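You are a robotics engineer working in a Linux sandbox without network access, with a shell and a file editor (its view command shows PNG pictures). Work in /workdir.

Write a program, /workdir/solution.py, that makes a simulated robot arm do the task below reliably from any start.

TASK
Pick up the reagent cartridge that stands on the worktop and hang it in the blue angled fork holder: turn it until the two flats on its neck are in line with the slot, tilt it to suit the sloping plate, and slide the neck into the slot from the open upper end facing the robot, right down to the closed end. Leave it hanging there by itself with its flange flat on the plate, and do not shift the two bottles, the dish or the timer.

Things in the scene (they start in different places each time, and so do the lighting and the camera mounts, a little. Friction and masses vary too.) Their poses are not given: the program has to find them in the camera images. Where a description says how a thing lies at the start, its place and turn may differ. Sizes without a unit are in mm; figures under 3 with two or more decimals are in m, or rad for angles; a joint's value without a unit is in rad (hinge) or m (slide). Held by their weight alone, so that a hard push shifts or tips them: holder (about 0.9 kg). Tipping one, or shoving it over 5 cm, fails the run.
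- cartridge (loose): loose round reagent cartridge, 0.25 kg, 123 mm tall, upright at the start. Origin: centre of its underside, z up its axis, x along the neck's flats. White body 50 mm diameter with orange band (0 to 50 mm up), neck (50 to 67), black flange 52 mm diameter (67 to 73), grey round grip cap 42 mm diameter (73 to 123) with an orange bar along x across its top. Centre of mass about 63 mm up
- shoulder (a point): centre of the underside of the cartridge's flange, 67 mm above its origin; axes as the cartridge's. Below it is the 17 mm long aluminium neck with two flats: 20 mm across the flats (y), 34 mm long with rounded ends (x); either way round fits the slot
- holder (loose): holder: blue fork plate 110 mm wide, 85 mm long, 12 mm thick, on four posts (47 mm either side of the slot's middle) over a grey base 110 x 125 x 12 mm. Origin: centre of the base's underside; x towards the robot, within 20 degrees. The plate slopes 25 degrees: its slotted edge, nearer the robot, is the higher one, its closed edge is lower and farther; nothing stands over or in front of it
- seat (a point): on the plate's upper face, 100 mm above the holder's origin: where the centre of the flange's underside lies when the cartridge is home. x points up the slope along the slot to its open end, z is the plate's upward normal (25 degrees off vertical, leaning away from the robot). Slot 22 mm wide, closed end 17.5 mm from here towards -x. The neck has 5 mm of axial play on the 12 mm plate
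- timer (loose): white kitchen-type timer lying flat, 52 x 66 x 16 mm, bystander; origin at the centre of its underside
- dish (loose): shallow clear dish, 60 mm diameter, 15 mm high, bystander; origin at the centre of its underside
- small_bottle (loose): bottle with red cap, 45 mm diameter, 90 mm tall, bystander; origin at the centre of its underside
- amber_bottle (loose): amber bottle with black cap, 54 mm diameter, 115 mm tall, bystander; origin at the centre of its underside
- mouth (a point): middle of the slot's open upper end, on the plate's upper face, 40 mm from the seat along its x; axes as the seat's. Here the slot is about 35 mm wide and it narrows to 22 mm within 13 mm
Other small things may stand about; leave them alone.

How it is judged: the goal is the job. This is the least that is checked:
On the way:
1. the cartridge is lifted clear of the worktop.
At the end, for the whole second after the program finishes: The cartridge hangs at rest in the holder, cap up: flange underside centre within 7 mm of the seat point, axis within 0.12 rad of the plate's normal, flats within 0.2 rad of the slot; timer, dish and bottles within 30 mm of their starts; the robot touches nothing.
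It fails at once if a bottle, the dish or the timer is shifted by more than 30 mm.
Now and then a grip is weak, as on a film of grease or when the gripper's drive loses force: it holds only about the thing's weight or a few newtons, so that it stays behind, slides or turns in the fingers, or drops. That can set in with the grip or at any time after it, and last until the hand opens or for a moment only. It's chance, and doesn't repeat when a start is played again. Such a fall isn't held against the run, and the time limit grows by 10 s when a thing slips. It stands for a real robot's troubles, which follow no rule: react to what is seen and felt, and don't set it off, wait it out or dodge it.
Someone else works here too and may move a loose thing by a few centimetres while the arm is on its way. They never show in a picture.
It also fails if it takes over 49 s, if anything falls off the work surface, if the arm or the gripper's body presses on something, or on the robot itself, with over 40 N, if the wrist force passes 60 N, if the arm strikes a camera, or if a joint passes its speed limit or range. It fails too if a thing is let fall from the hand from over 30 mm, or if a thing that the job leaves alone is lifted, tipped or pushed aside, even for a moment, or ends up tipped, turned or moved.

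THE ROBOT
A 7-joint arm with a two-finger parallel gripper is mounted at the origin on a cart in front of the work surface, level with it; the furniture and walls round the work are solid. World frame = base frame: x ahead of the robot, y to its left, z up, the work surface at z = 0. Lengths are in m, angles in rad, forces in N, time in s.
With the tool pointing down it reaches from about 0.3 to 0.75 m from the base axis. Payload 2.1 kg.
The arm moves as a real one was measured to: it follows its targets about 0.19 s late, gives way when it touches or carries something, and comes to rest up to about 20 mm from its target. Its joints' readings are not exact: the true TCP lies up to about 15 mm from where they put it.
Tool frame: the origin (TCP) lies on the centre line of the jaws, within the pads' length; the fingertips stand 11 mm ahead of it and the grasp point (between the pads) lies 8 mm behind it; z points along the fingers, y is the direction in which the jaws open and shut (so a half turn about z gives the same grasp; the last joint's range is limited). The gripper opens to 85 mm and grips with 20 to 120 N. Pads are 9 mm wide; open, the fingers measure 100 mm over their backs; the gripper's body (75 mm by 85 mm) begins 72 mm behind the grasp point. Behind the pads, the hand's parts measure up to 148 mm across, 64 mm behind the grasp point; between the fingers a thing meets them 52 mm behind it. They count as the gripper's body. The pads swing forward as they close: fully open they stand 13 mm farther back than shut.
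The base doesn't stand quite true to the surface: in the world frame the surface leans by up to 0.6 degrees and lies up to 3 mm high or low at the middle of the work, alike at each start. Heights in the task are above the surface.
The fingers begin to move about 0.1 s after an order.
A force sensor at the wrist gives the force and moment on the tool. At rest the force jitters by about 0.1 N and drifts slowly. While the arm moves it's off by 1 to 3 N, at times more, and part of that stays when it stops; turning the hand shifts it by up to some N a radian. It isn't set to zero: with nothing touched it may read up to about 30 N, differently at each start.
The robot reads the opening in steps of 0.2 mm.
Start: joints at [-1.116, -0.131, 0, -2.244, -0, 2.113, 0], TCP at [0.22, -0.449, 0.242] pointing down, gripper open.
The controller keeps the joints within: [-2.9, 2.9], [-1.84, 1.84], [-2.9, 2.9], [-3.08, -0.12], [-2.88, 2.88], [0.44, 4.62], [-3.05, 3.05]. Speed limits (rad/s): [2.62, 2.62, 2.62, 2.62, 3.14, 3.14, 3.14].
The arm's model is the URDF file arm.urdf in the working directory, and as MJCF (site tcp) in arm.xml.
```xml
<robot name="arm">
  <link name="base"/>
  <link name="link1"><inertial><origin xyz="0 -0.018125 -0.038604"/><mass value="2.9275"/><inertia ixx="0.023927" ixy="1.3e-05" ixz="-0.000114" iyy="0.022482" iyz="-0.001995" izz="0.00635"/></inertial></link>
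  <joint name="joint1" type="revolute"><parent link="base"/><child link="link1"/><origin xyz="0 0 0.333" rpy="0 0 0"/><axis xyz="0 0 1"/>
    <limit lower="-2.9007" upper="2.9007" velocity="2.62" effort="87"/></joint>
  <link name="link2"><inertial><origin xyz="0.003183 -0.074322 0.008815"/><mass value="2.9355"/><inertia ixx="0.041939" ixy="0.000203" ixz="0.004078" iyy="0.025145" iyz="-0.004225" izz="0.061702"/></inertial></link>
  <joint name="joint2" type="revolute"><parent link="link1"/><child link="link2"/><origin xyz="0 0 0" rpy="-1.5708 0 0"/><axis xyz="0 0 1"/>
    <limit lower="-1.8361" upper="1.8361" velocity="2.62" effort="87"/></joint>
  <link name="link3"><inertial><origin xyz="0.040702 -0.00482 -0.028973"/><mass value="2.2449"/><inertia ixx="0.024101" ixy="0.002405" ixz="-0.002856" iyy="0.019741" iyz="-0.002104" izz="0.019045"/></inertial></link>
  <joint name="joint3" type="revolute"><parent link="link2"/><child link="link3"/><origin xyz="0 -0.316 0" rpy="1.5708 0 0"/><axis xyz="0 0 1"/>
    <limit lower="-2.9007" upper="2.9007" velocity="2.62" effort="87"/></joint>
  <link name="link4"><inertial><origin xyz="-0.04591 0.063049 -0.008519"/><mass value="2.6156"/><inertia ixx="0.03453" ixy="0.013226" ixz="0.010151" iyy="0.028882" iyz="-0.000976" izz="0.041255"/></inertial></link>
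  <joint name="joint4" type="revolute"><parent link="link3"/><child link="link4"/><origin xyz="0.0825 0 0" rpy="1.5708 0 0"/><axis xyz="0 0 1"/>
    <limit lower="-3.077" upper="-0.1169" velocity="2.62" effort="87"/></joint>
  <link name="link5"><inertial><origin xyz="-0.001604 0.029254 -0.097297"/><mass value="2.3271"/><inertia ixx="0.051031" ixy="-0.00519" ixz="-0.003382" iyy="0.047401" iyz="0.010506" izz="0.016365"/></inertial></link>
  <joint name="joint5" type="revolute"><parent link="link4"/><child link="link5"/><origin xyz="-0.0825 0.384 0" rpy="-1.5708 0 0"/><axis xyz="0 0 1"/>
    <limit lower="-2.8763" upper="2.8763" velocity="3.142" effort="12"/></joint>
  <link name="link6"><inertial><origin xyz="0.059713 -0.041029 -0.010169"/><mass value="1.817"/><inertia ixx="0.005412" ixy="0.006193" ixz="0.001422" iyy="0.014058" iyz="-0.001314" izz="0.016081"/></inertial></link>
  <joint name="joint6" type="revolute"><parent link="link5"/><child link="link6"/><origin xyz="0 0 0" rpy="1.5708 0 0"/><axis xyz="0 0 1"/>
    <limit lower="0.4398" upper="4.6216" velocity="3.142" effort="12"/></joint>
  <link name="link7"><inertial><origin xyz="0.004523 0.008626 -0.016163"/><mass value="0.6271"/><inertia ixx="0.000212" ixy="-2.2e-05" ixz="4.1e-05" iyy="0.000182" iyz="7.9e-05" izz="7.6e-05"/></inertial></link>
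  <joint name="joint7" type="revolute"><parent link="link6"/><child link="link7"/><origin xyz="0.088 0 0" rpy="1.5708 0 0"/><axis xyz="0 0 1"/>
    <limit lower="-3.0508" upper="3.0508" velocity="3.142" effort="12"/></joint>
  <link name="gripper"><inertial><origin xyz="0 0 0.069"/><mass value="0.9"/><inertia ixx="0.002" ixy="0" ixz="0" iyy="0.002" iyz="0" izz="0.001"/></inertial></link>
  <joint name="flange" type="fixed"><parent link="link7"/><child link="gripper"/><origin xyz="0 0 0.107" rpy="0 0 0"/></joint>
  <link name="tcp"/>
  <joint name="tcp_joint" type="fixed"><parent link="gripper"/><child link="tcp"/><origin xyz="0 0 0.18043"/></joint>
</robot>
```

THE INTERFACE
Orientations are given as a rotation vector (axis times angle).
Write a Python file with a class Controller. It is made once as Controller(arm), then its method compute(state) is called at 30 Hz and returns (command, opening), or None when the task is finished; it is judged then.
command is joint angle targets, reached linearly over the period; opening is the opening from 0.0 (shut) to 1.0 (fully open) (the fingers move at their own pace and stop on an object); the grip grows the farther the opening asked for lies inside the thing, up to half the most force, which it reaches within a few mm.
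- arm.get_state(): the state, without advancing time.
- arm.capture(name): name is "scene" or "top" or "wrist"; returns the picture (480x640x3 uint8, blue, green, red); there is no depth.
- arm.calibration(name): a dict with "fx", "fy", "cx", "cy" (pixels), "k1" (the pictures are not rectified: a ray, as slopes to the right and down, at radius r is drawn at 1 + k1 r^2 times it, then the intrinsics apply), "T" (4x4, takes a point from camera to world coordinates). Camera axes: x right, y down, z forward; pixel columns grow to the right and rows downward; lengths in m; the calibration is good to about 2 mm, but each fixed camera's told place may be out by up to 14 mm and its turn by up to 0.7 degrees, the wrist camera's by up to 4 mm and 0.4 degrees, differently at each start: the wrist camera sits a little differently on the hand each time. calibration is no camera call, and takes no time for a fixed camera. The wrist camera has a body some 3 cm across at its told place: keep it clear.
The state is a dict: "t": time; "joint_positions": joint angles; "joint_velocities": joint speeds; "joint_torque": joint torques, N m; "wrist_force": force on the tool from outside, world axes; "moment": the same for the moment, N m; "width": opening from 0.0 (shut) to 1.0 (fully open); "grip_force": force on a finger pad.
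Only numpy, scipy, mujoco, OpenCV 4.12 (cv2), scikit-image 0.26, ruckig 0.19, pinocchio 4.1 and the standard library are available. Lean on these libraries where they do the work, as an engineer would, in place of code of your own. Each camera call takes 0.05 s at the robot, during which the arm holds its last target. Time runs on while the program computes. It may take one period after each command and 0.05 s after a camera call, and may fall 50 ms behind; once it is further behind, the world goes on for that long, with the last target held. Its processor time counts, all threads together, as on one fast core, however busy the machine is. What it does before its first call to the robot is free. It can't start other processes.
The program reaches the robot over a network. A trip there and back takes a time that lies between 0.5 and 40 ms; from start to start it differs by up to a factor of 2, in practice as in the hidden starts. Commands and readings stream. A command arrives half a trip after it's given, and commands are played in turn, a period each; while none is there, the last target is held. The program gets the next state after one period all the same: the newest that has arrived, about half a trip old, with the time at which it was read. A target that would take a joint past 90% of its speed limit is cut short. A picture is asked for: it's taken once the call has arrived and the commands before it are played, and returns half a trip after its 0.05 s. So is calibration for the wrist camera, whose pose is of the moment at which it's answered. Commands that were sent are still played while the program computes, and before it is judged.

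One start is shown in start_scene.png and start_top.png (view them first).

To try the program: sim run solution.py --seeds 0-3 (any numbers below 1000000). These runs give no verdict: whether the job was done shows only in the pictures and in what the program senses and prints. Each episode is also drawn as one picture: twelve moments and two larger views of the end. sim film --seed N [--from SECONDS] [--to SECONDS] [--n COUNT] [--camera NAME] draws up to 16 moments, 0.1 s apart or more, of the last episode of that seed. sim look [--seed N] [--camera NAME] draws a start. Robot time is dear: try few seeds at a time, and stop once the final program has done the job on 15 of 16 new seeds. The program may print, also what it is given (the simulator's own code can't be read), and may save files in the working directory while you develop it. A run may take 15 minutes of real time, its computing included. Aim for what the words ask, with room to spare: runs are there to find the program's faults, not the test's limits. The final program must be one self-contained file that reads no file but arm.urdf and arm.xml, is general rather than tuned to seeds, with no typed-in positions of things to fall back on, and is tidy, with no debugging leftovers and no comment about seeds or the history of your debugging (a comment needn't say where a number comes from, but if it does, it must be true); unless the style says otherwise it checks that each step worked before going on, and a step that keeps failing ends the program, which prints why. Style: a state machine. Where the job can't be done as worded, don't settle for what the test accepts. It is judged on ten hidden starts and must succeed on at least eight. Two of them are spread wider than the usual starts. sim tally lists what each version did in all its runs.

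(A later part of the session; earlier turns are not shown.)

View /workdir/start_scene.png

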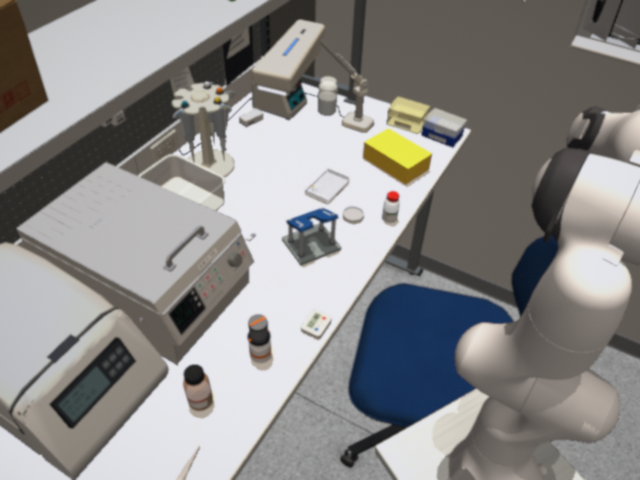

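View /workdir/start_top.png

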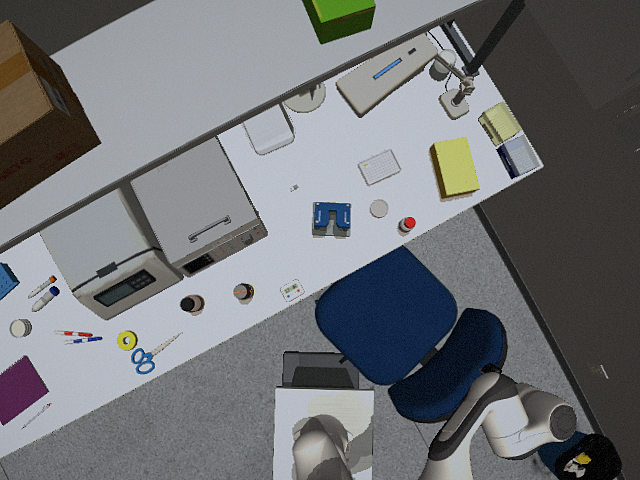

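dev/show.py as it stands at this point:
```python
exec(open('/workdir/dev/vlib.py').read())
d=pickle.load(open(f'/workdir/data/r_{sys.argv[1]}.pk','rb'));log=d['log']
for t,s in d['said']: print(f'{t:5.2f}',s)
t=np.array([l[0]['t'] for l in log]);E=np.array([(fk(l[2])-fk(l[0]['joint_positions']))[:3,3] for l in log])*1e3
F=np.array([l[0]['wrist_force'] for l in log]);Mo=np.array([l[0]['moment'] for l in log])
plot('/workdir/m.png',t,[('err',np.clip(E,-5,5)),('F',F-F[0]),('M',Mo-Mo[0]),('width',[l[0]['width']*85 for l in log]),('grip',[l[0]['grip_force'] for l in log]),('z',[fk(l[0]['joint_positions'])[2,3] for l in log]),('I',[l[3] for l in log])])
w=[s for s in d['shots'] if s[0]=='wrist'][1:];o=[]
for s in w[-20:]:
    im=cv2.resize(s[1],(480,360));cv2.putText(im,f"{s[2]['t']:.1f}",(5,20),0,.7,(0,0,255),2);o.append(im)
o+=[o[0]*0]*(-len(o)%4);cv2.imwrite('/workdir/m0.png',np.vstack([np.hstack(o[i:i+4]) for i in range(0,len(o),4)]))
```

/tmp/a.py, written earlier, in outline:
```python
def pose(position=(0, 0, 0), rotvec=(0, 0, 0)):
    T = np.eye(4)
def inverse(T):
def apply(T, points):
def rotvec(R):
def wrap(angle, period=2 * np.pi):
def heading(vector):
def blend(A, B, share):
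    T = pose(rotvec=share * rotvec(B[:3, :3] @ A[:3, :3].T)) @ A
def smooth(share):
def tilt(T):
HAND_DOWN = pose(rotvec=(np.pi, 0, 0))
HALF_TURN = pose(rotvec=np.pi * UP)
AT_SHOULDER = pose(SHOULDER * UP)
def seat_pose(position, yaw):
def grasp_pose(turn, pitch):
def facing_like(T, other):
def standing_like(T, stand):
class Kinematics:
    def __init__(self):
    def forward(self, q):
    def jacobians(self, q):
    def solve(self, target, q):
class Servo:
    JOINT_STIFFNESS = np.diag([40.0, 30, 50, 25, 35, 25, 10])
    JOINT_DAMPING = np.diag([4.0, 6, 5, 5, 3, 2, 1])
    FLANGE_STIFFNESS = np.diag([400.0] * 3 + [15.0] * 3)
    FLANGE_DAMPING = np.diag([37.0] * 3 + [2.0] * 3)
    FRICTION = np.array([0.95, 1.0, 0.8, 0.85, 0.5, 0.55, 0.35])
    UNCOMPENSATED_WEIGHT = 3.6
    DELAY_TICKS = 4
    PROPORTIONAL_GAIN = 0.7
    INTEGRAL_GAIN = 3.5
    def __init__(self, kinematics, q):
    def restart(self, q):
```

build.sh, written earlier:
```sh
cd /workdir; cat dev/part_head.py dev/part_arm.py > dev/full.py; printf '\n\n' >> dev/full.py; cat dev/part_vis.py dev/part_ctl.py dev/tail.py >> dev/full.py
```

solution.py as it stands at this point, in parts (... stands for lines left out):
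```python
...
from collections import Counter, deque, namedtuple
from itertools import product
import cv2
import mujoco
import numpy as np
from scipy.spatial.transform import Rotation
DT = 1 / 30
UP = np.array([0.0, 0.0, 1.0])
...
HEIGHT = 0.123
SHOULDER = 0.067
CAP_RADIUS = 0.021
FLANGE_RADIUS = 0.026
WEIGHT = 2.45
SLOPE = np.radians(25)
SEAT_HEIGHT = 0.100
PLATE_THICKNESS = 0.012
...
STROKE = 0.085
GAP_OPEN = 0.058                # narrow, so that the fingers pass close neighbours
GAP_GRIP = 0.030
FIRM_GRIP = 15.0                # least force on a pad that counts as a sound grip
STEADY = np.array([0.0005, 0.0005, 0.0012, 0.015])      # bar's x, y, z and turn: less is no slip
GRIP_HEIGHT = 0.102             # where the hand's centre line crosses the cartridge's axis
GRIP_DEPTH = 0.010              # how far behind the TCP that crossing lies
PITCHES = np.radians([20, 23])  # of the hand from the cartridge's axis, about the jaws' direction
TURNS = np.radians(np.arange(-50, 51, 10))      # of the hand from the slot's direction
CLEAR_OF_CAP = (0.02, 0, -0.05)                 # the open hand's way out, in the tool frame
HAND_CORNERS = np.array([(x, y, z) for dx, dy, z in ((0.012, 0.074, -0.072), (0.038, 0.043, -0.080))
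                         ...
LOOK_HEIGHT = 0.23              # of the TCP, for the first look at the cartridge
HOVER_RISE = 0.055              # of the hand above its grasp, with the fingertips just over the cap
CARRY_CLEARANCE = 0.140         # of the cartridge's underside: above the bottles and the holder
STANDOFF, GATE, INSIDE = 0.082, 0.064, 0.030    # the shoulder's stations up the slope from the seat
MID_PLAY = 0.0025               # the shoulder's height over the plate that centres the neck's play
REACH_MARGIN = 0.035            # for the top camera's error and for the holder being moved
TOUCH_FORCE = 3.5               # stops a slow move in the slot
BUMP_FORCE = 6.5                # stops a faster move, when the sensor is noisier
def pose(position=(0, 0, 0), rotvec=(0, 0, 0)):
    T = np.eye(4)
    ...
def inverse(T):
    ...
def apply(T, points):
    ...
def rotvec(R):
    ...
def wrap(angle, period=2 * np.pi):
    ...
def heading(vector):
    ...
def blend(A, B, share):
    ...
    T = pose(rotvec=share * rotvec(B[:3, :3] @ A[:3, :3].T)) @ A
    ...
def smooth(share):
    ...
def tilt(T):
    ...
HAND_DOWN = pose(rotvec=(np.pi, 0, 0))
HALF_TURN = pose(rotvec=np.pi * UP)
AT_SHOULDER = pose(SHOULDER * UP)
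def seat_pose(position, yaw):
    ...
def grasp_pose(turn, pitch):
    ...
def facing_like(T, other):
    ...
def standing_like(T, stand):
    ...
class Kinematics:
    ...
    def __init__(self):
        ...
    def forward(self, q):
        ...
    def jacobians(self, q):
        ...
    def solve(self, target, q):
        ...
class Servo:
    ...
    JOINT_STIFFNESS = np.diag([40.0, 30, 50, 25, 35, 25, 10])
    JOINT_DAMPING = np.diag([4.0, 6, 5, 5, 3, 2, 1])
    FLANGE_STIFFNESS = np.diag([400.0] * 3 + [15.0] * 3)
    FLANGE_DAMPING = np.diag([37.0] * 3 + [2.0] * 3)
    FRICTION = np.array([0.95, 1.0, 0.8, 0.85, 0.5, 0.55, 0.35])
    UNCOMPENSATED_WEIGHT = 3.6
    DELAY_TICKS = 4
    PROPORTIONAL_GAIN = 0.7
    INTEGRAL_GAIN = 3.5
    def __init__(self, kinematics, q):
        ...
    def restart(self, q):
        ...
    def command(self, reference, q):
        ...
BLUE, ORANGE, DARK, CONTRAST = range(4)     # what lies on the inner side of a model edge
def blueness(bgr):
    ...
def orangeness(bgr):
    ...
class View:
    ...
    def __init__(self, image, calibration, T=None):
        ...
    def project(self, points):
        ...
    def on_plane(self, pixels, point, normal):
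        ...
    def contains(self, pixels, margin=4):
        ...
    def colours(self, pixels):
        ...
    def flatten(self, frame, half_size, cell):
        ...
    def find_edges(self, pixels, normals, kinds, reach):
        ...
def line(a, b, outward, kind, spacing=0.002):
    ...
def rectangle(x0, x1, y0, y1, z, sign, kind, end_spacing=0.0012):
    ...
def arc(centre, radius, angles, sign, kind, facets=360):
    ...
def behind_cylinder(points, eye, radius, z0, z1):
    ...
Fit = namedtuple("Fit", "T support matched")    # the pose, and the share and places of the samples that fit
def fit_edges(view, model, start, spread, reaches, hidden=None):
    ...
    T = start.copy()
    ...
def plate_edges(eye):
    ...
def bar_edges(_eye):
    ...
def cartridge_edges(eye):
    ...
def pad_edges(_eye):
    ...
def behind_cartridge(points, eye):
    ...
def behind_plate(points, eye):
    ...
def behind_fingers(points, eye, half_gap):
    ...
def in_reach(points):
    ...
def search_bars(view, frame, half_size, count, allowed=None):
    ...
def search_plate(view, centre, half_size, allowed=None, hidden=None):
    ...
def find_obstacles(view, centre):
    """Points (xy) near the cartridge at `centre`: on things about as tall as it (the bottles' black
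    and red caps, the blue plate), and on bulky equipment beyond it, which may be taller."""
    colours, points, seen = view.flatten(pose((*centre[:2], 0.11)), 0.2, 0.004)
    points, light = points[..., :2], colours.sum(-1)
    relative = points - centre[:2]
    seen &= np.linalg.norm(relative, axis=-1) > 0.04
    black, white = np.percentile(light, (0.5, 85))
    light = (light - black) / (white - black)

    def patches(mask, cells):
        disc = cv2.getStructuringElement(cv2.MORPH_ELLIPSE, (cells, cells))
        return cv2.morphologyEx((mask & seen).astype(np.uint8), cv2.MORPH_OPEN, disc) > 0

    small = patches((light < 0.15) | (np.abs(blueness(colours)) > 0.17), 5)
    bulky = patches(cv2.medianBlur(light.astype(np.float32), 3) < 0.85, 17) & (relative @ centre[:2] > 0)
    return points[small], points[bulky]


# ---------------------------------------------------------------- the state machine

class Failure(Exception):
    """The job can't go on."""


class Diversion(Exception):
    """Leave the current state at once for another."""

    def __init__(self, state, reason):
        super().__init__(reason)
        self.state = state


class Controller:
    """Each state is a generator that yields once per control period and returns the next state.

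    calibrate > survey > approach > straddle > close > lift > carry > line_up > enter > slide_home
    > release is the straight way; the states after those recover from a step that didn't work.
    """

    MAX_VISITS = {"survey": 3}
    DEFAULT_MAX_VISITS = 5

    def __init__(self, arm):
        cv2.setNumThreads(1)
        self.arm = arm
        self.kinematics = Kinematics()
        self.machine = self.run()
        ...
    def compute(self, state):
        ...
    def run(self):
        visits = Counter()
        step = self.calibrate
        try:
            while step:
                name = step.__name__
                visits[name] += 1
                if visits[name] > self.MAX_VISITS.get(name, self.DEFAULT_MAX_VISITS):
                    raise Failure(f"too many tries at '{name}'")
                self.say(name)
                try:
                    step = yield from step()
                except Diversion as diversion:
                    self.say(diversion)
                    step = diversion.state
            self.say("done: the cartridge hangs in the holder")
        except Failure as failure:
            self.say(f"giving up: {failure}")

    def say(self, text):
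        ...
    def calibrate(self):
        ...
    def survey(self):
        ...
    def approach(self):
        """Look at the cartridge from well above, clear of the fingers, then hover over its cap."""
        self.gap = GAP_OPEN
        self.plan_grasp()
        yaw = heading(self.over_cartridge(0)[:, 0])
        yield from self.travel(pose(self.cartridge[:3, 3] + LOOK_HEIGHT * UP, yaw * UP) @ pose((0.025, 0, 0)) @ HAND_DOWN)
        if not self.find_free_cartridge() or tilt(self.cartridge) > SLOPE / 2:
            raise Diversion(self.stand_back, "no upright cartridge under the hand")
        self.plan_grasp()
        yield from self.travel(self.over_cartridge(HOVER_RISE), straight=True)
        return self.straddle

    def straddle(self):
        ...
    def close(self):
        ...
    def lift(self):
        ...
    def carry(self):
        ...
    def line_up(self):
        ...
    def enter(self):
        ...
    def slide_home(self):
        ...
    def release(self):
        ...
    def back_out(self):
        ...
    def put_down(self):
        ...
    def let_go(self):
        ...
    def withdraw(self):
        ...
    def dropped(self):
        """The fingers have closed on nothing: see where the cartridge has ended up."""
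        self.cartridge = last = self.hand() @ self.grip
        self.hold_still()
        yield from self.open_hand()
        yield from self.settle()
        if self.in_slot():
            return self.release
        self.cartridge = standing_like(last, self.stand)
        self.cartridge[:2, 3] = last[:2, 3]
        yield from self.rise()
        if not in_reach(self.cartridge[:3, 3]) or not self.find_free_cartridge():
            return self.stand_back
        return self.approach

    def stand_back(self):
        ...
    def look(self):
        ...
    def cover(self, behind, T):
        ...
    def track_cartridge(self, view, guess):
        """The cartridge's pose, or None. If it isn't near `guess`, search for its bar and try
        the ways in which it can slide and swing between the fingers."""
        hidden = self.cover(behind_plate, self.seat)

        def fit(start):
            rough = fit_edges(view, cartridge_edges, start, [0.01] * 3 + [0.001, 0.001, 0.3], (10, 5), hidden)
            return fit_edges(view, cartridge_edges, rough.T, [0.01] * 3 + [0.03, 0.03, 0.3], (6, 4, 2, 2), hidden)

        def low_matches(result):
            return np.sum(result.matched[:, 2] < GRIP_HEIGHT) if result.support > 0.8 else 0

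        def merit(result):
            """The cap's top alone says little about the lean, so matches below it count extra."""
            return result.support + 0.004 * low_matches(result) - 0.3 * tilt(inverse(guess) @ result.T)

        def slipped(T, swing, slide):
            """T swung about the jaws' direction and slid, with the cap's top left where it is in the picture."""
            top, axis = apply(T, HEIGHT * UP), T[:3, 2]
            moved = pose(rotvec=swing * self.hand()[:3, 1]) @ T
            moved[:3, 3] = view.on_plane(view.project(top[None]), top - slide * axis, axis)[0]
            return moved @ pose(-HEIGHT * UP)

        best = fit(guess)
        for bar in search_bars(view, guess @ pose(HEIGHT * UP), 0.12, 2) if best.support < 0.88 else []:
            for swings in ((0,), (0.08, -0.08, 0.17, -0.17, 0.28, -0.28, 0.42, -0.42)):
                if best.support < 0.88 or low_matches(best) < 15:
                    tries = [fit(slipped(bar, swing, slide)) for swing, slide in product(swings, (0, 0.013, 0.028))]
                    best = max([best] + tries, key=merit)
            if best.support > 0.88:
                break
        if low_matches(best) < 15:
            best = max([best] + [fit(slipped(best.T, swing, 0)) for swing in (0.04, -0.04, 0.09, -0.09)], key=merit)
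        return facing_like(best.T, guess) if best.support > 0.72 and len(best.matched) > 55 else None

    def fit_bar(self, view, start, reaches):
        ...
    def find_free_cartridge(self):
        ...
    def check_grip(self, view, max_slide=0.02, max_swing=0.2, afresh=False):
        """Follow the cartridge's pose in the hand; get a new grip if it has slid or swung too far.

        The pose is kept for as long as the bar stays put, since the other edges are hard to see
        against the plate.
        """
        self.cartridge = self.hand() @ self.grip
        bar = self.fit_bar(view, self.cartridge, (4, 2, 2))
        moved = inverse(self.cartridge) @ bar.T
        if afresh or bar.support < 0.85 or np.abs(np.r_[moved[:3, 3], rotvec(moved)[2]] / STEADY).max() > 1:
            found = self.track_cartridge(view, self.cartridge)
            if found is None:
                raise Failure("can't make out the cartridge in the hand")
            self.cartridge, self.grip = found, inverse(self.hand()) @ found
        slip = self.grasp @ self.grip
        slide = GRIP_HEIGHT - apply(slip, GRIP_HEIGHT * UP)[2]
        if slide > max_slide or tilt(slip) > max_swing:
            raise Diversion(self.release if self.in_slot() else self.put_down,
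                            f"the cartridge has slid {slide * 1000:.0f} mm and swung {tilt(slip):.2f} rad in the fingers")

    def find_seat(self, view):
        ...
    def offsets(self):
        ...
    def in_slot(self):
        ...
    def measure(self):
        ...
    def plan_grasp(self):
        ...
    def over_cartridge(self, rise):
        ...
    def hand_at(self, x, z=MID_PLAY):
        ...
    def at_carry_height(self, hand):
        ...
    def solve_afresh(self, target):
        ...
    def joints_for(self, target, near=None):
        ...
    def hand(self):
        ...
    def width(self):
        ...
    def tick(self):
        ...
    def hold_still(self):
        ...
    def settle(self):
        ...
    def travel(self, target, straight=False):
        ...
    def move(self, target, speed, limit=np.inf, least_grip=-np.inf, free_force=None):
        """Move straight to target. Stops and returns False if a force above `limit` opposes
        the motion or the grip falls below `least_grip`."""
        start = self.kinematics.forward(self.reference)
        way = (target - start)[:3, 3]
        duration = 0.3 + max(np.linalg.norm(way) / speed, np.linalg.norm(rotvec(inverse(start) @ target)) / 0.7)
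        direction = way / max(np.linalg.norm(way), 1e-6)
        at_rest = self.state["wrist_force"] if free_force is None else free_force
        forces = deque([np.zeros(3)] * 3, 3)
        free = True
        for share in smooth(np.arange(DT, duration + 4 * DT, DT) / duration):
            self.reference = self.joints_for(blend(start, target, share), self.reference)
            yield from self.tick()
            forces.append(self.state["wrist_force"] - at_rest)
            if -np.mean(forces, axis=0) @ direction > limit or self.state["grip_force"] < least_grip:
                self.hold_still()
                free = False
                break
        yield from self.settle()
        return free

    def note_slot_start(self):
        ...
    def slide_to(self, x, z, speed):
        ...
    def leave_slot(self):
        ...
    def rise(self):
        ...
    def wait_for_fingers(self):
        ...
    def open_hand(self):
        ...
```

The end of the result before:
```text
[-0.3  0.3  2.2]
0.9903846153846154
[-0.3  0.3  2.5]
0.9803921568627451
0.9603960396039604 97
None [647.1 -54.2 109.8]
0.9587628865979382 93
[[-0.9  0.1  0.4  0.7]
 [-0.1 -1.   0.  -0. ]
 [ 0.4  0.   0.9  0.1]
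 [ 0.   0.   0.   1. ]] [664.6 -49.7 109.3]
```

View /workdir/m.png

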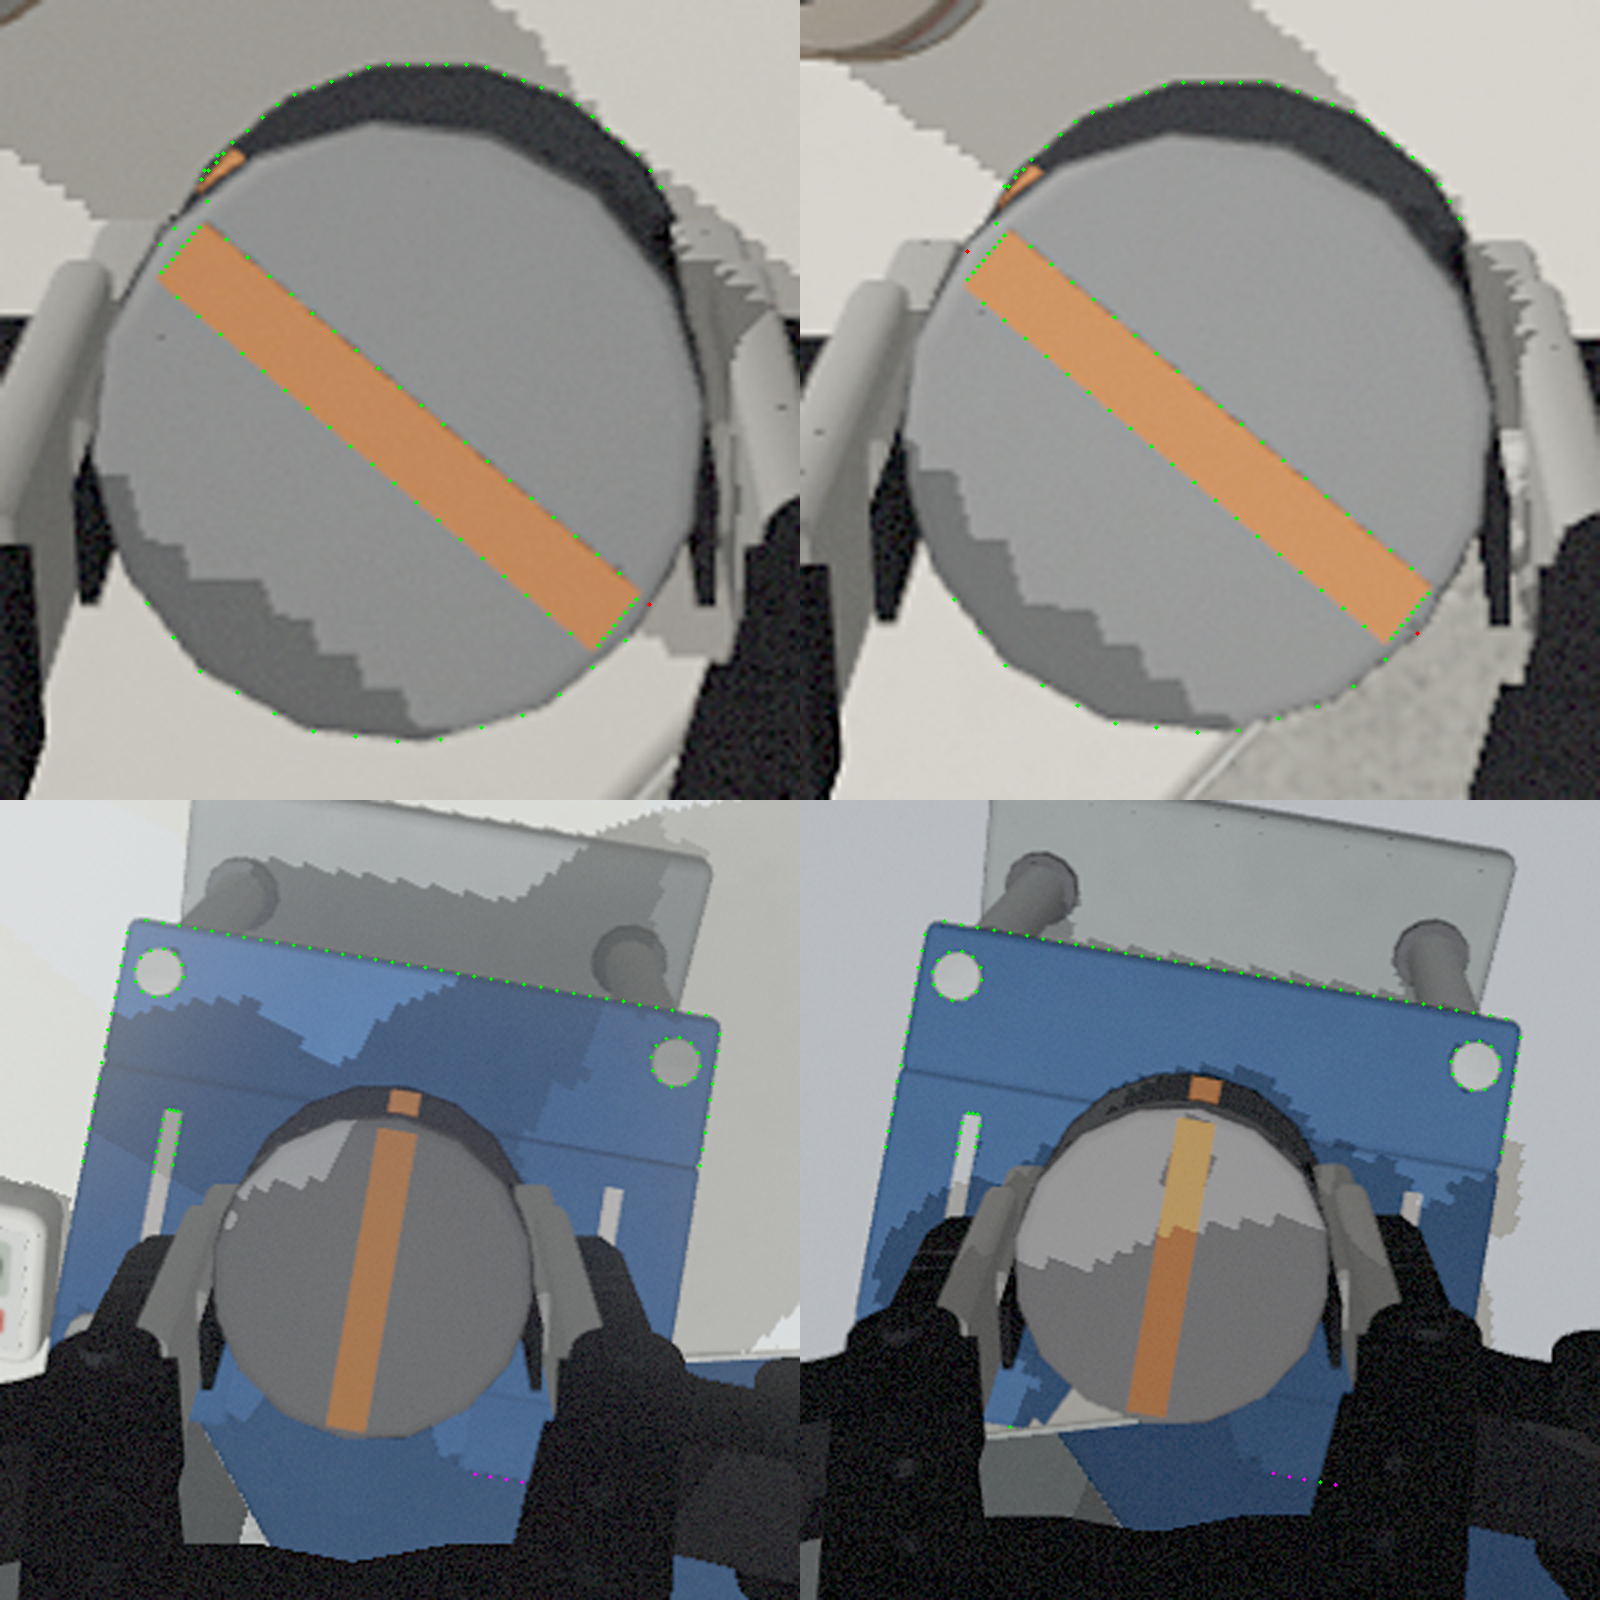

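```bash
cd /workdir; python - <<'E'
exec(open('dev/sub.py').read())
sub('solution.py',
("0.12, 2) if best.support < 0.88 else []","0.12, 2) if best.support < 0.95 else []"),
("if best.support < 0.88 or low_matches(best) < 15:","if best.support < 0.95 or low_matches(best) < 15:"),
("            if best.support > 0.88:\n","            if best.support > 0.8:\n"))
E
OMP_NUM_THREADS=1 python dev/t1.py 19 | grep -v "(1, 0"; python dev/show.py 1915939 | sed -n 8,22p
```

View /workdir/m.png

```text
data/r_1915825.pk 10 12.5917 (0, 2, 0.4427187789999998, 99, 99)
data/r_1955373.pk 12 16.0333 (0, 2, 0.42780954100000024, 99, 99)
0 0 126 bad 0 t 0.1019637633095237 0.7928034529999999 [0. 0.]
0 1 126 bad 0 t 0.05023269531746034 0.5469323060000001 [0. 0.]
0 2 104 bad 2 t 0.34643670145192296 0.6479157089999994 [0.1 0. ]
0 3 104 bad 0 t 0.1602968200865385 0.5649343589999987 [0.1 0. ]
1 0 210 bad 4 t 0.032928433723809485 0.13599871000000086 [0. 0.]
 5.52 DBG cart 0.95 148
 5.52 DBG off [ 1.5 -0.7 -0.6]
 5.52 close
 6.28 lift
 7.07 DBG cart 0.98 131
 7.07 DBG grip [-1.1  1.2 -0.5] [-0.2  0.4  0.1]
 8.78 DBG cart 0.97 132
 8.78 DBG grip [-0.8  0.9 -5.6] [0.2 0.4 0.2]
 8.78 carry
10.60 DBG cart 0.96 131
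10.60 DBG grip [-0.7  0.9 -5.6] [0.2 0.1 0.2]
10.60 DBG seat 1.00 270 [537.2 152.1 109. ]
10.60 line_up
12.02 DBG cart 0.96 131
12.02 DBG grip [-0.7  0.9 -5.7] [0.1 0.3 0.3]
```

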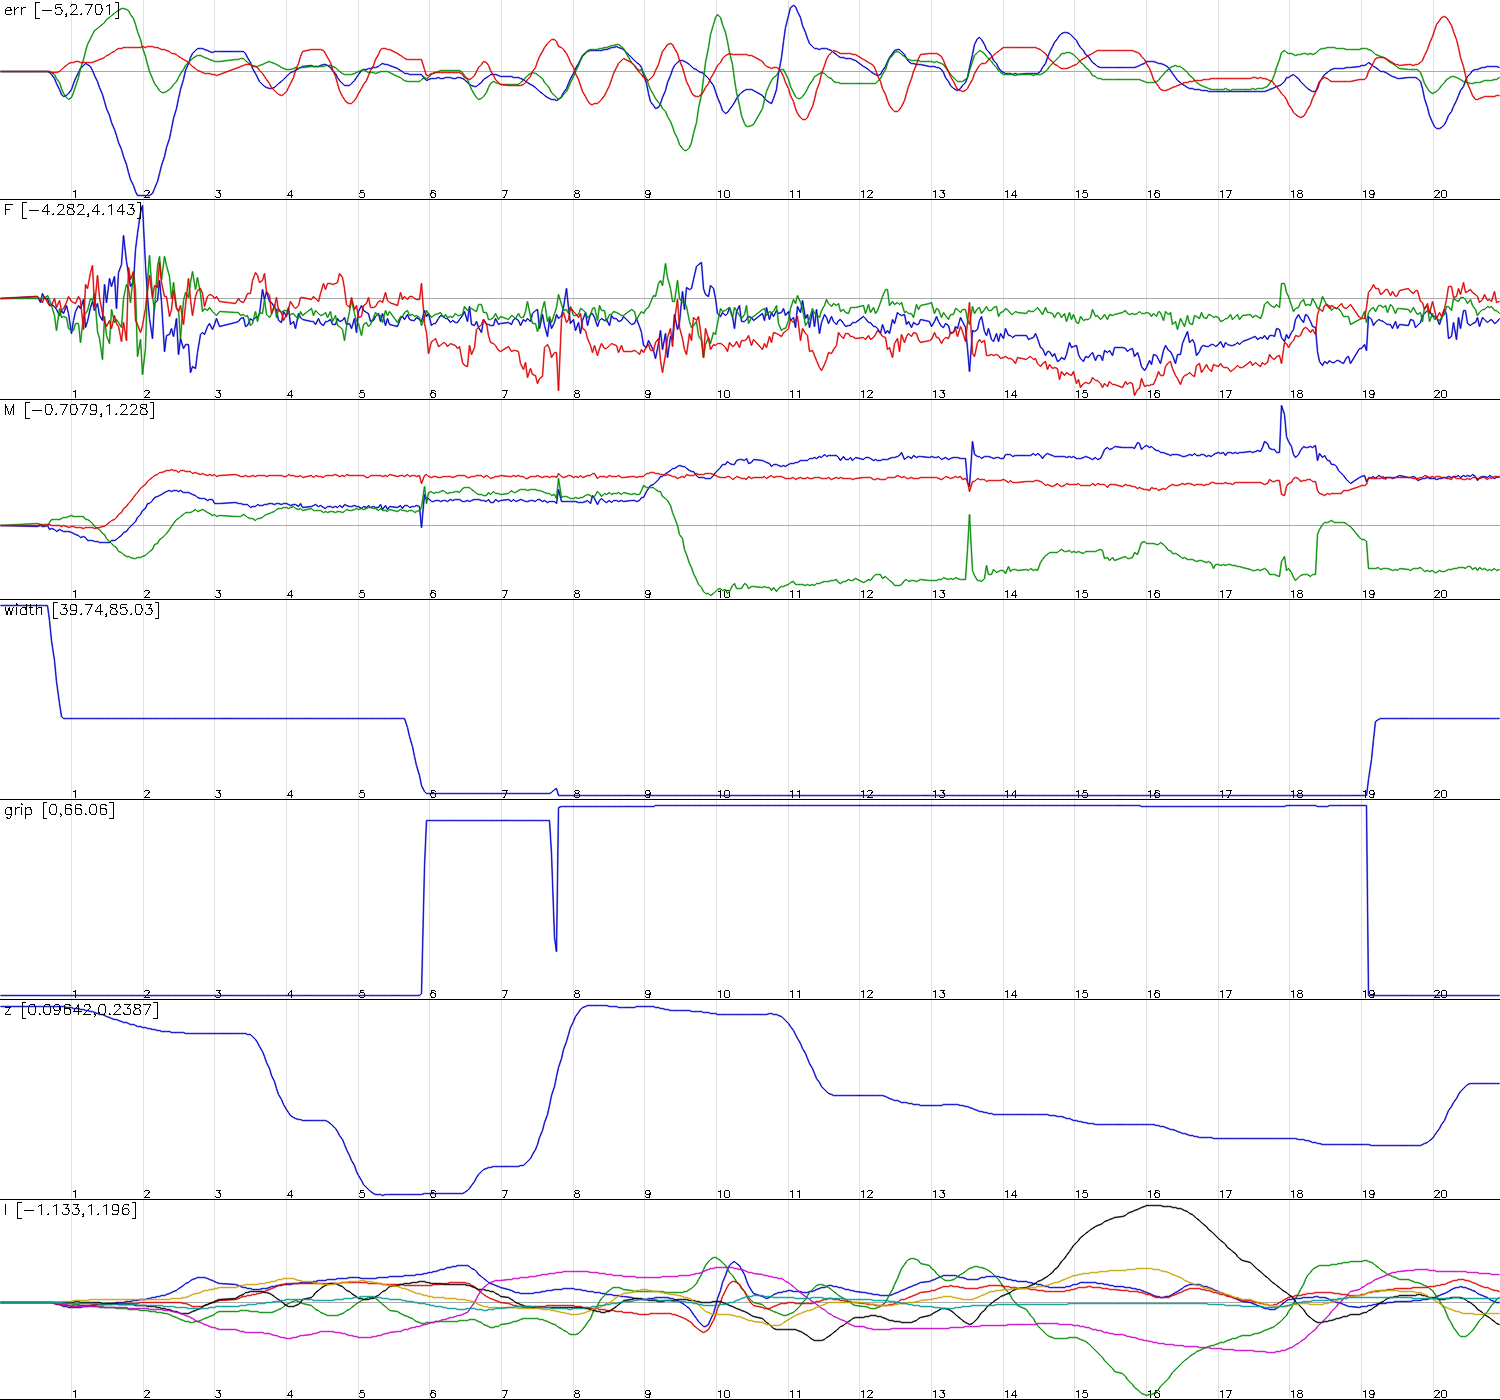

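```bash
cd /workdir; python - <<'E'
exec(open('dev/sub.py').read())
sub('solution.py',
("        forces = deque([np.zeros(3)] * 3, 3)\n","        forces, grips = deque([np.zeros(3)] * 3, 3), deque([np.inf], 5)\n"),
("""            if -np.mean(forces, axis=0) @ direction > limit or self.state["grip_force"] < least_grip:""","""            grips.append(self.state["grip_force"])
            if -np.mean(forces, axis=0) @ direction > limit or max(grips) < least_grip:"""),
("the grip falls below `least_grip`","the grip stays below `least_grip`"))
E
cat > dev/faults.py <<'E'

class Weak:
    "development only: loosens the commanded grip from a given state on"
    def __init__(s, when, after, force, dur=99, mask=True): s.when, s.after, s.force, s.dur, s.mask = when, after, force, dur, mask; s.t0 = None; s.done = False; s.op = .0413
    def __call__(s, c, r):
        t = c.state['t']; last = [x for x in c.said if x[1] == s.when]
        if s.done or not last or t < last[0][0] + s.after: return r
        if s.t0 is None: s.t0 = t; print('FAULT on', t)
        if t > s.t0 + s.dur or (c.gap > .05 and t > s.t0 + .8): s.done = True; print('FAULT off', t); return r
        if s.force == 0: return r[0], max(r[1], .044 / STROKE)
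        if t > s.t0 + .2: s.op += np.clip(c.true_grip - s.force, -3, 3) * 4e-6
        return r[0], max(r[1], s.op / STROKE)
_C = Controller
class Controller(_C):
    def compute(s, st):
        s.true_grip = st['grip_force']; st = dict(st, true_grip=st['grip_force'])
        if s.fault.t0 and not s.fault.done and s.fault.mask: st['grip_force'] = 60.
        return super().compute(st)
E
sh dev/build.sh
mk(){ cat dev/full.py dev/faults.py > dev/$1.py; echo "FAULT = lambda: Weak($2)" >> dev/$1.py; }
mk f1 "'close',.3,.6"; mk f2 "'carry',.2,2.5";  mk f3 "'lift',1.35,0,.35"; mk f4 "'slide_home',.1,1.0"
for f in f1 f2 f3 f4; do sim run dev/$f.py --seeds 105; done
```

```text
seed 105: ran (12.57 s, 1.41 s of it while the program computed)
  peaks (forces smoothed over 0.04 s; joint_speed as a share of its limit): {'wrist_N': 3.3, 'joint_speed': 0.56}; upsets: ['cartridge was moved 29 mm at 3.9 s']
  printed:
      0.0 s  calibrate
      0.1 s  survey
      0.6 s  approach
      4.8 s  straddle
      7.4 s  close
    FAULT on 7.7083
      8.1 s  lift
     10.7 s  giving up: can't make out the cartridge in the hand
    LOG 1992800
seed 105 drawn, picture: /workdir/pics/film_20_105.png
1 run
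seed 105: ran (23.9 s, 1.33 s of it while the program computed)
  peaks (forces smoothed over 0.04 s; joint_speed as a share of its limit): {'wrist_N': 3.42, 'joint_speed': 0.56}; upsets: ['cartridge was moved 29 mm at 3.9 s']
  printed:
      0.0 s  calibrate
      0.1 s  survey
      0.5 s  approach
      4.7 s  straddle
      7.7 s  close
      8.4 s  lift
     11.0 s  carry
    FAULT on 11.2417
     12.9 s  line_up
     15.2 s  enter
     17.9 s  slide_home
     20.9 s  release
    FAULT off 20.925
     22.5 s  the cap is (-0.2, 0.4, 0.3) mm and -0.002 rad from its place
     22.5 s  done: the cartridge hangs in the holder
    LOG 1996822
seed 105 drawn, picture: /workdir/pics/film_21_105.png
1 run
seed 105: ran (25.92 s, 2.48 s of it while the program computed)
  peaks (forces smoothed over 0.04 s; joint_speed as a share of its limit): {'wrist_N': 3.64, 'joint_speed': 0.57}; upsets: ['cartridge was moved 29 mm at 3.7 s']
  printed:
      0.0 s  calibrate
      0.1 s  survey
      0.5 s  approach
      4.5 s  straddle
      7.1 s  close
      7.9 s  lift
    FAULT on 9.2583
    FAULT off 9.625
      9.9 s  the cartridge has left the fingers
      9.9 s  dropped
     10.6 s  stand_back
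     13.5 s  survey
     13.8 s  approach
     16.2 s  no upright cartridge under the hand
     16.2 s  stand_back
     18.9 s  survey
     19.3 s  approach
     21.6 s  no upright cartridge under the hand
     21.6 s  stand_back
     24.6 s  giving up: too many tries at 'survey'
    LOG 2000755
seed 105 drawn, picture: /workdir/pics/film_22_105.png
1 run
seed 105: ran (23.18 s, 0.65 s of it while the program computed)
  peaks (forces smoothed over 0.04 s; joint_speed as a share of its limit): {'wrist_N': 3.41, 'joint_speed': 0.56}; upsets: ['cartridge was moved 29 mm at 3.6 s']
  printed:
      0.0 s  calibrate
      0.1 s  survey
      0.5 s  approach
      4.5 s  straddle
      7.0 s  close
      7.8 s  lift
     10.4 s  carry
     12.2 s  line_up
     14.5 s  enter
     17.2 s  slide_home
    FAULT on 17.3333
     20.2 s  release
    FAULT off 20.2333
     21.8 s  the cap is (-0.2, 0.1, 0.0) mm and 0.015 rad from its place
     21.8 s  done: the cartridge hangs in the holder
    LOG 2005137
seed 105 drawn, picture: /workdir/pics/film_23_105.png
1 run
```

```bash
cd /workdir; for n in 1996822 2005137; do python dev/show.py $n | grep -E "grip|rel"|tail -14; python -c "
import pickle,numpy as np
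d=pickle.load(open('data/r_$n.pk','rb'));print(np.round([l[0].get('true_grip',0) for l in d['log']][300::15],1))"; done; python dev/show.py 1992800; cp m0.png m1.png; python dev/show.py 2000755 >/dev/null
```

View /workdir/m1.png

View /workdir/m0.png

```text
 9.39 DBG grip [-0.7  0.7 -1. ] [-0.2  0.3  0.2] 61
11.04 DBG grip [-0.7  0.7 -1. ] [-0.2  0.3  0.2] 61
12.86 DBG rel [104.7 -25.9  61.3  37.2  19.4] seat [667.6  15.3 111.4]
14.34 DBG rel [81.6  1.6  2.7  4.3 -3.2] seat [666.5  17.5 111.1]
15.19 DBG rel [63.4  0.1  2.6  6.5 -1.1] seat [666.3  17.6 110.7]
16.54 DBG rel [46.6  0.4  2.7  7.1  0.6] seat [666.2  17.6 110.4]
17.89 DBG rel [29.3  0.3  3.3  7.5 -0.1] seat [665.8  17.6 110. ]
19.44 DBG rel [2.5 0.2 2.6 2.7 0.3] seat [665.6  17.9 109.6]
20.93 DBG rel [ 0.5  0.4  0.2  3.5 -1.5] seat [665.5  18.  109.5]
20.93 release
22.51 DBG rel [ 0.9 -0.5 -0.6  1.7  1. ] seat [666.3  17.1 110.2]
[8.8 4.5 2.5 2.5 2.5 2.5 2.5 2.5 2.5 2.5 2.5 2.5 2.5 2.5 2.5 2.5 2.4 2.4
 0.  0. ]
 8.72 DBG grip [-0.7  0.7 -0.8] [-0.1  0.2  0.2] 61
10.38 DBG grip [-0.7  0.7 -0.9] [-0.1  0.2  0.2] 61
12.19 DBG rel [104.8 -25.9  61.2  36.4  19.6] seat [667.6  15.3 111.5]
13.68 DBG rel [81.5  1.6  2.8  5.  -3.2] seat [666.5  17.5 111.1]
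14.53 DBG rel [63.4  0.1  2.5  6.2 -1.3] seat [666.3  17.6 110.7]
15.88 DBG rel [46.5  0.5  2.9  6.9  0.5] seat [666.1  17.6 110.4]
17.23 DBG rel [29.5  0.3  3.1  5.2  0.1] seat [665.9  17.6 110. ]
18.78 DBG rel [2.4 0.2 2.6 3.6 0. ] seat [665.5  17.9 109.6]
20.23 DBG grip [-0.2  0.2 -2.2] [-0.3  0.2  1. ] 1
20.23 DBG rel [-0.4  0.5 -0.   4.9 14.6] seat [665.5  18.  109.5]
20.23 release
21.82 DBG rel [-0.  -0.5 -1.   7.  16.8] seat [666.3  17.  110.2]
[60.6 60.7 60.6 60.6 60.6 60.6 60.6 60.6 60.6 60.6 60.6 60.6 11.1  6.6
  2.5  1.7  0.9  1.1  0.   0. ]
 0.00 calibrate
 0.13 survey
 0.60 approach
 4.75 straddle
 7.41 close
 8.14 lift
 9.09 DBG grip [-0.8  0.9 -0.6] [-0.3  0.3  0.2] 3
10.74 giving up: can't make out the cartridge in the hand
```

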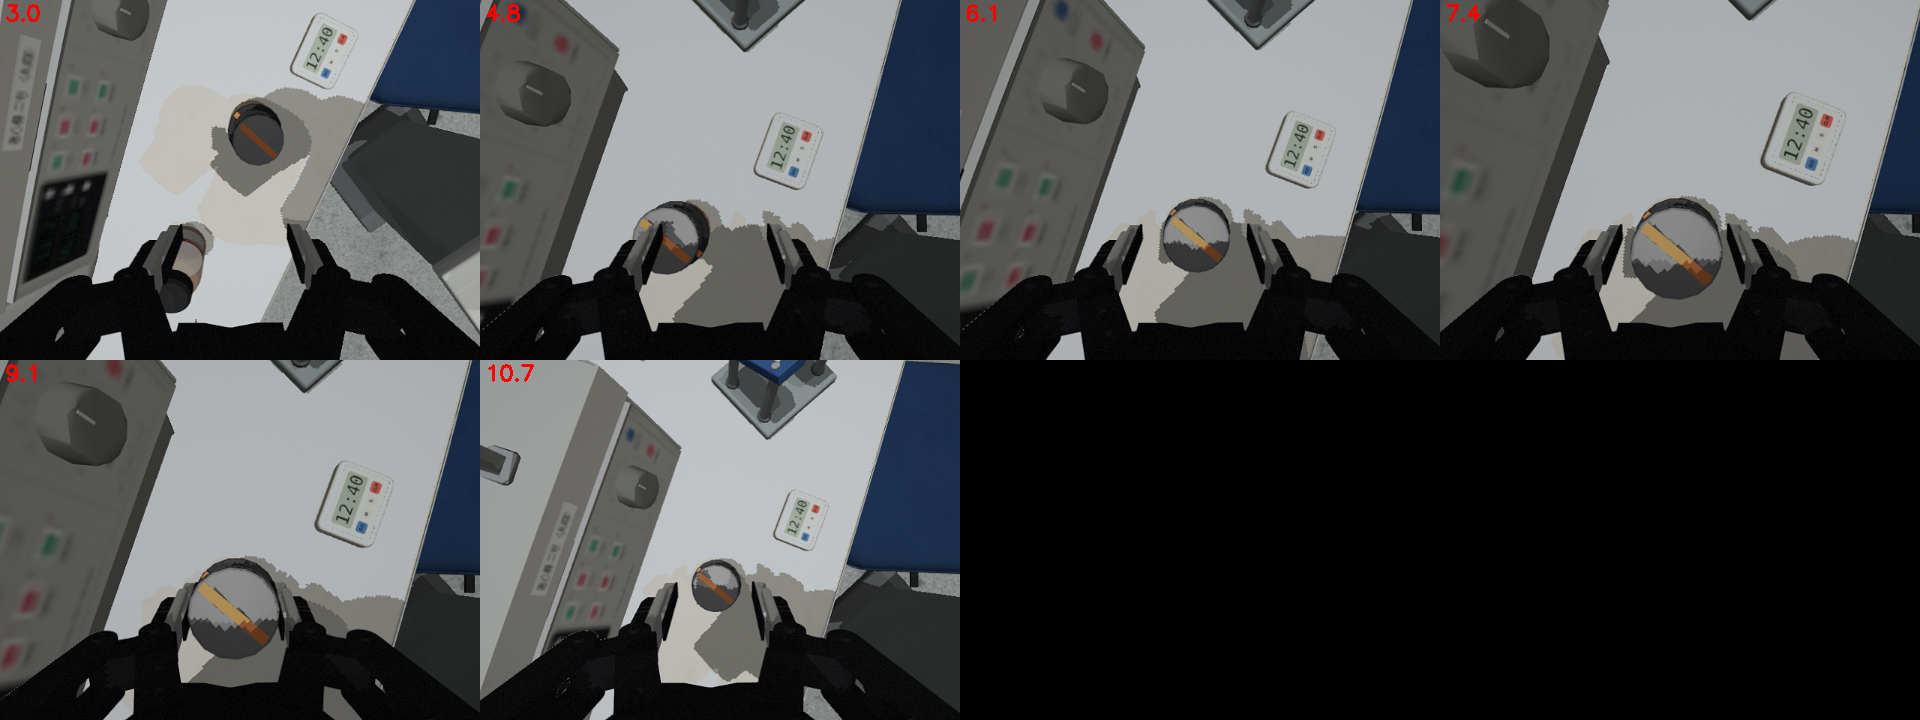

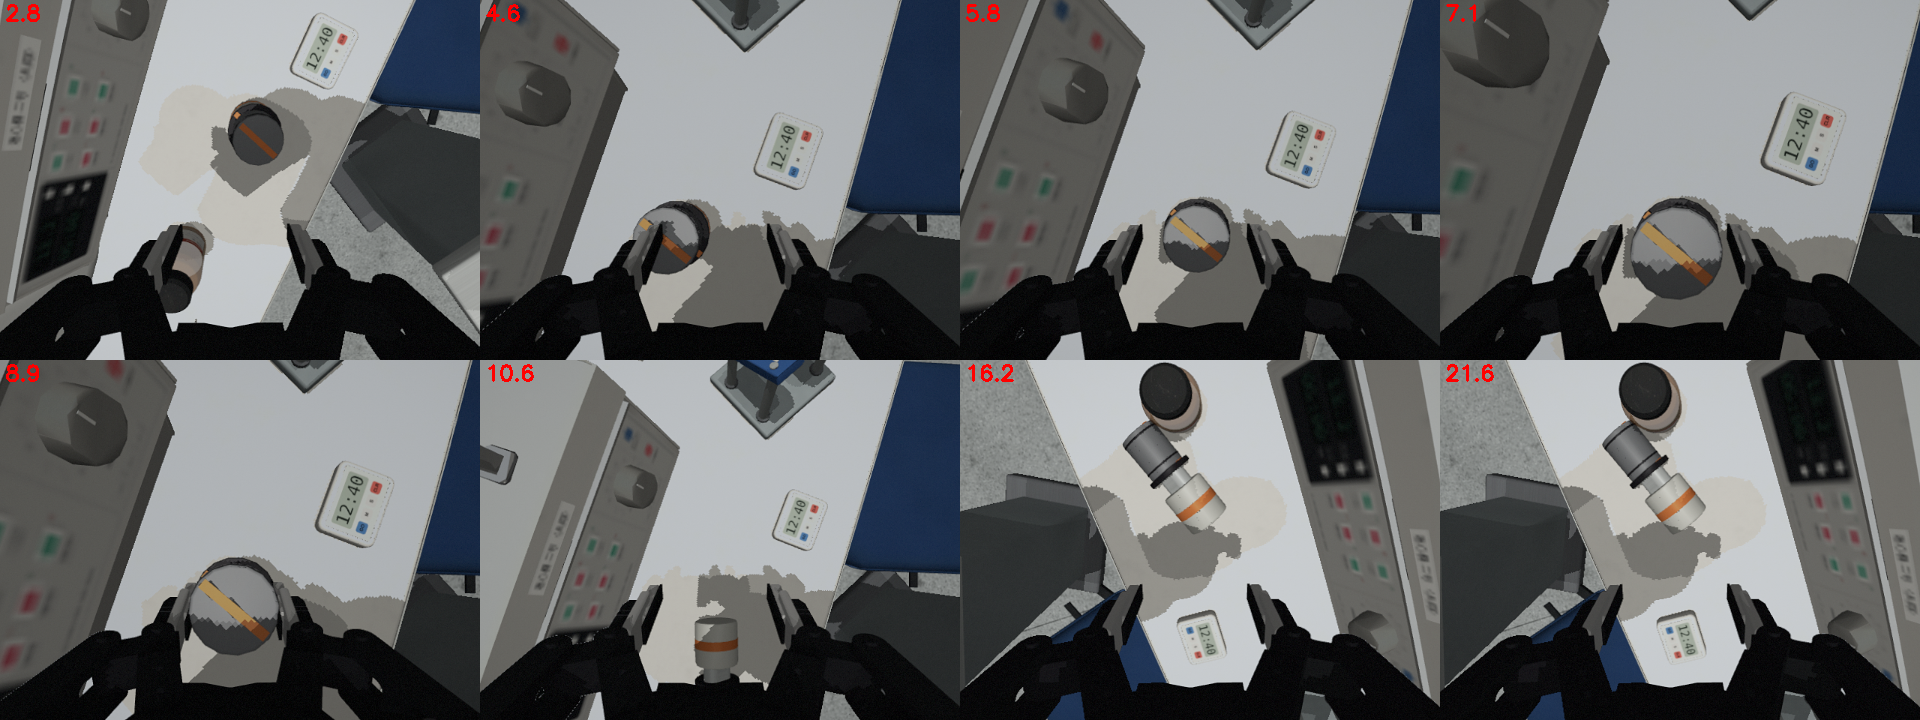

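```bash
cd /workdir; python - <<'E'
exec(open('dev/sub.py').read())
sub('solution.py',
("""            if found is None:
                raise Failure("can't make out""","""            if found is None and self.state["grip_force"] < FIRM_GRIP:
                raise Diversion(self.dropped, "the cartridge is no longer in the hand")
            if found is None:
                raise Failure("can't make out"""),
('"""The fingers have closed on nothing: see','"""The hand is empty: see'),
("""    MAX_VISITS = {"survey": 3}
    DEFAULT_MAX_VISITS = 5
""","""    MAX_VISITS = 5
    MAX_SURVEYS = 2
"""),
("        step = self.calibrate\n","        step, trouble = self.calibrate, None\n"),
("""self.MAX_VISITS.get(name, self.DEFAULT_MAX_VISITS):
                    raise Failure(f"too many tries at '{name}'")""","""(self.MAX_SURVEYS if name == "survey" else self.MAX_VISITS):
                    raise Failure(f"too many tries at '{name}'; the last trouble: {trouble}")"""),
("                    step = diversion.state\n","                    step, trouble = diversion.state, diversion\n"),
('"no upright cartridge under the hand"','"no upright cartridge under the hand; it may have been moved or fallen over"'))
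s=open('dev/faults.py').read().replace("        if s.force == 0:","        if s.force < 0: c.grip is None or setattr(c, 'early', True); return r\n        if s.force == 0:")
open('dev/faults.py','w').write(s)
E
sh dev/build.sh
mk(){ cat dev/full.py dev/faults.py > dev/$1.py; echo "FAULT = lambda: Weak($2)" >> dev/$1.py; }
mk f1 "'close',.45,0,1.6"; mk f2 "'carry',.3,0,.05"; mk f3 "'carry',.1,1.7"
cat dev/full.py > dev/f4.py; cat >> dev/f4.py <<'E'
_C = Controller
class Controller(_C):
    n = 0
    def slide_home(s):
        s.n += 1
        if s.n == 1: raise Diversion(s.release, 'TEST early release')
        return (yield from super().slide_home())
    def line_up(s):
        s.m = getattr(s, 'm', 0) + 1
        r = yield from super().line_up()
        if s.m == 1: raise Diversion(s.put_down, 'TEST put down from the gate')
        return r
E
for f in f1 f2 f3 f4; do sim run dev/$f.py --seeds 100; done
```

```text
seed 100: ran (27.71 s, 0.77 s of it while the program computed)
  peaks (forces smoothed over 0.04 s; joint_speed as a share of its limit): {'wrist_N': 3.84, 'joint_speed': 0.59}
  printed:
      0.0 s  calibrate
      0.1 s  survey
      0.6 s  approach
      5.0 s  straddle
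      7.0 s  close
    FAULT on 7.4333
      7.8 s  lift
      8.8 s  the cartridge has slid 21 mm and swung 0.00 rad in the fingers
      8.8 s  put_down
      8.9 s  let_go
    FAULT off 8.875
      9.3 s  straddle
     10.2 s  close
     10.9 s  lift
     13.8 s  carry
     16.4 s  line_up
     18.9 s  enter
     21.6 s  slide_home
     24.4 s  release
     26.3 s  the cap is (-0.4, 0.6, 0.2) mm and -0.001 rad from its place
     26.3 s  done: the cartridge hangs in the holder
    LOG 2016220
seed 100 drawn, picture: /workdir/pics/film_24_100.png
1 run
seed 100: ran (37.85 s, 0.68 s of it while the program computed)
  peaks (forces smoothed over 0.04 s; joint_speed as a share of its limit): {'wrist_N': 4.32, 'joint_speed': 0.59}
  printed:
      0.0 s  calibrate
      0.1 s  survey
      0.6 s  approach
      4.9 s  straddle
      6.9 s  close
      7.6 s  lift
     10.3 s  carry
    FAULT on 10.6083
    FAULT off 10.675
     12.9 s  the cartridge has slid 28 mm and swung 0.01 rad in the fingers
     12.9 s  put_down
     18.6 s  let_go
     19.0 s  straddle
     20.3 s  close
     21.0 s  lift
     23.9 s  carry
     26.6 s  line_up
     29.1 s  enter
     31.8 s  slide_home
     34.6 s  release
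     36.5 s  the cap is (-0.6, 0.3, 0.5) mm and -0.005 rad from its place
     36.5 s  done: the cartridge hangs in the holder
    LOG 2023969
seed 100 drawn, picture: /workdir/pics/film_25_100.png
1 run
seed 100: ran (38.5 s, 1.89 s of it while the program computed)
  peaks (forces smoothed over 0.04 s; joint_speed as a share of its limit): {'wrist_N': 3.73, 'joint_speed': 0.59}
  printed:
      0.0 s  calibrate
      0.1 s  survey
      0.6 s  approach
      4.8 s  straddle
      6.8 s  close
      7.6 s  lift
     10.2 s  carry
    FAULT on 10.2917
     12.8 s  the cartridge has slid 3 mm and swung 0.31 rad in the fingers
     12.8 s  put_down
     19.0 s  let_go
    FAULT off 18.9833
     19.4 s  straddle
     20.4 s  close
     21.5 s  lift
     24.7 s  carry
     27.4 s  line_up
     29.8 s  enter
     32.5 s  slide_home
     35.3 s  release
     37.1 s  the cap is (-0.6, 1.1, -0.1) mm and -0.001 rad from its place
     37.1 s  done: the cartridge hangs in the holder
    LOG 2032209
seed 100 drawn, picture: /workdir/pics/film_26_100.png
1 run
seed 100: ran (37.84 s, 0.92 s of it while the program computed)
  peaks (forces smoothed over 0.04 s; joint_speed as a share of its limit): {'wrist_N': 4.42, 'joint_speed': 0.59}
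  printed:
      0.0 s  calibrate
      0.1 s  survey
      0.6 s  approach
      4.8 s  straddle
      6.8 s  close
      7.9 s  lift
     10.4 s  carry
     13.0 s  line_up
     15.4 s  TEST put down from the gate
     15.4 s  put_down
     23.4 s  let_go
     23.8 s  straddle
     23.9 s  close
     24.6 s  lift
     27.3 s  carry
     29.9 s  line_up
     32.1 s  enter
     34.8 s  slide_home
     34.8 s  TEST early release
     34.8 s  release
     36.4 s  the cap is (-0.3, -0.1, 0.6) mm and -0.005 rad from its place
     36.4 s  done: the cartridge hangs in the holder
    LOG 2041431
seed 100 drawn, picture: /workdir/pics/film_27_100.png
1 run
```

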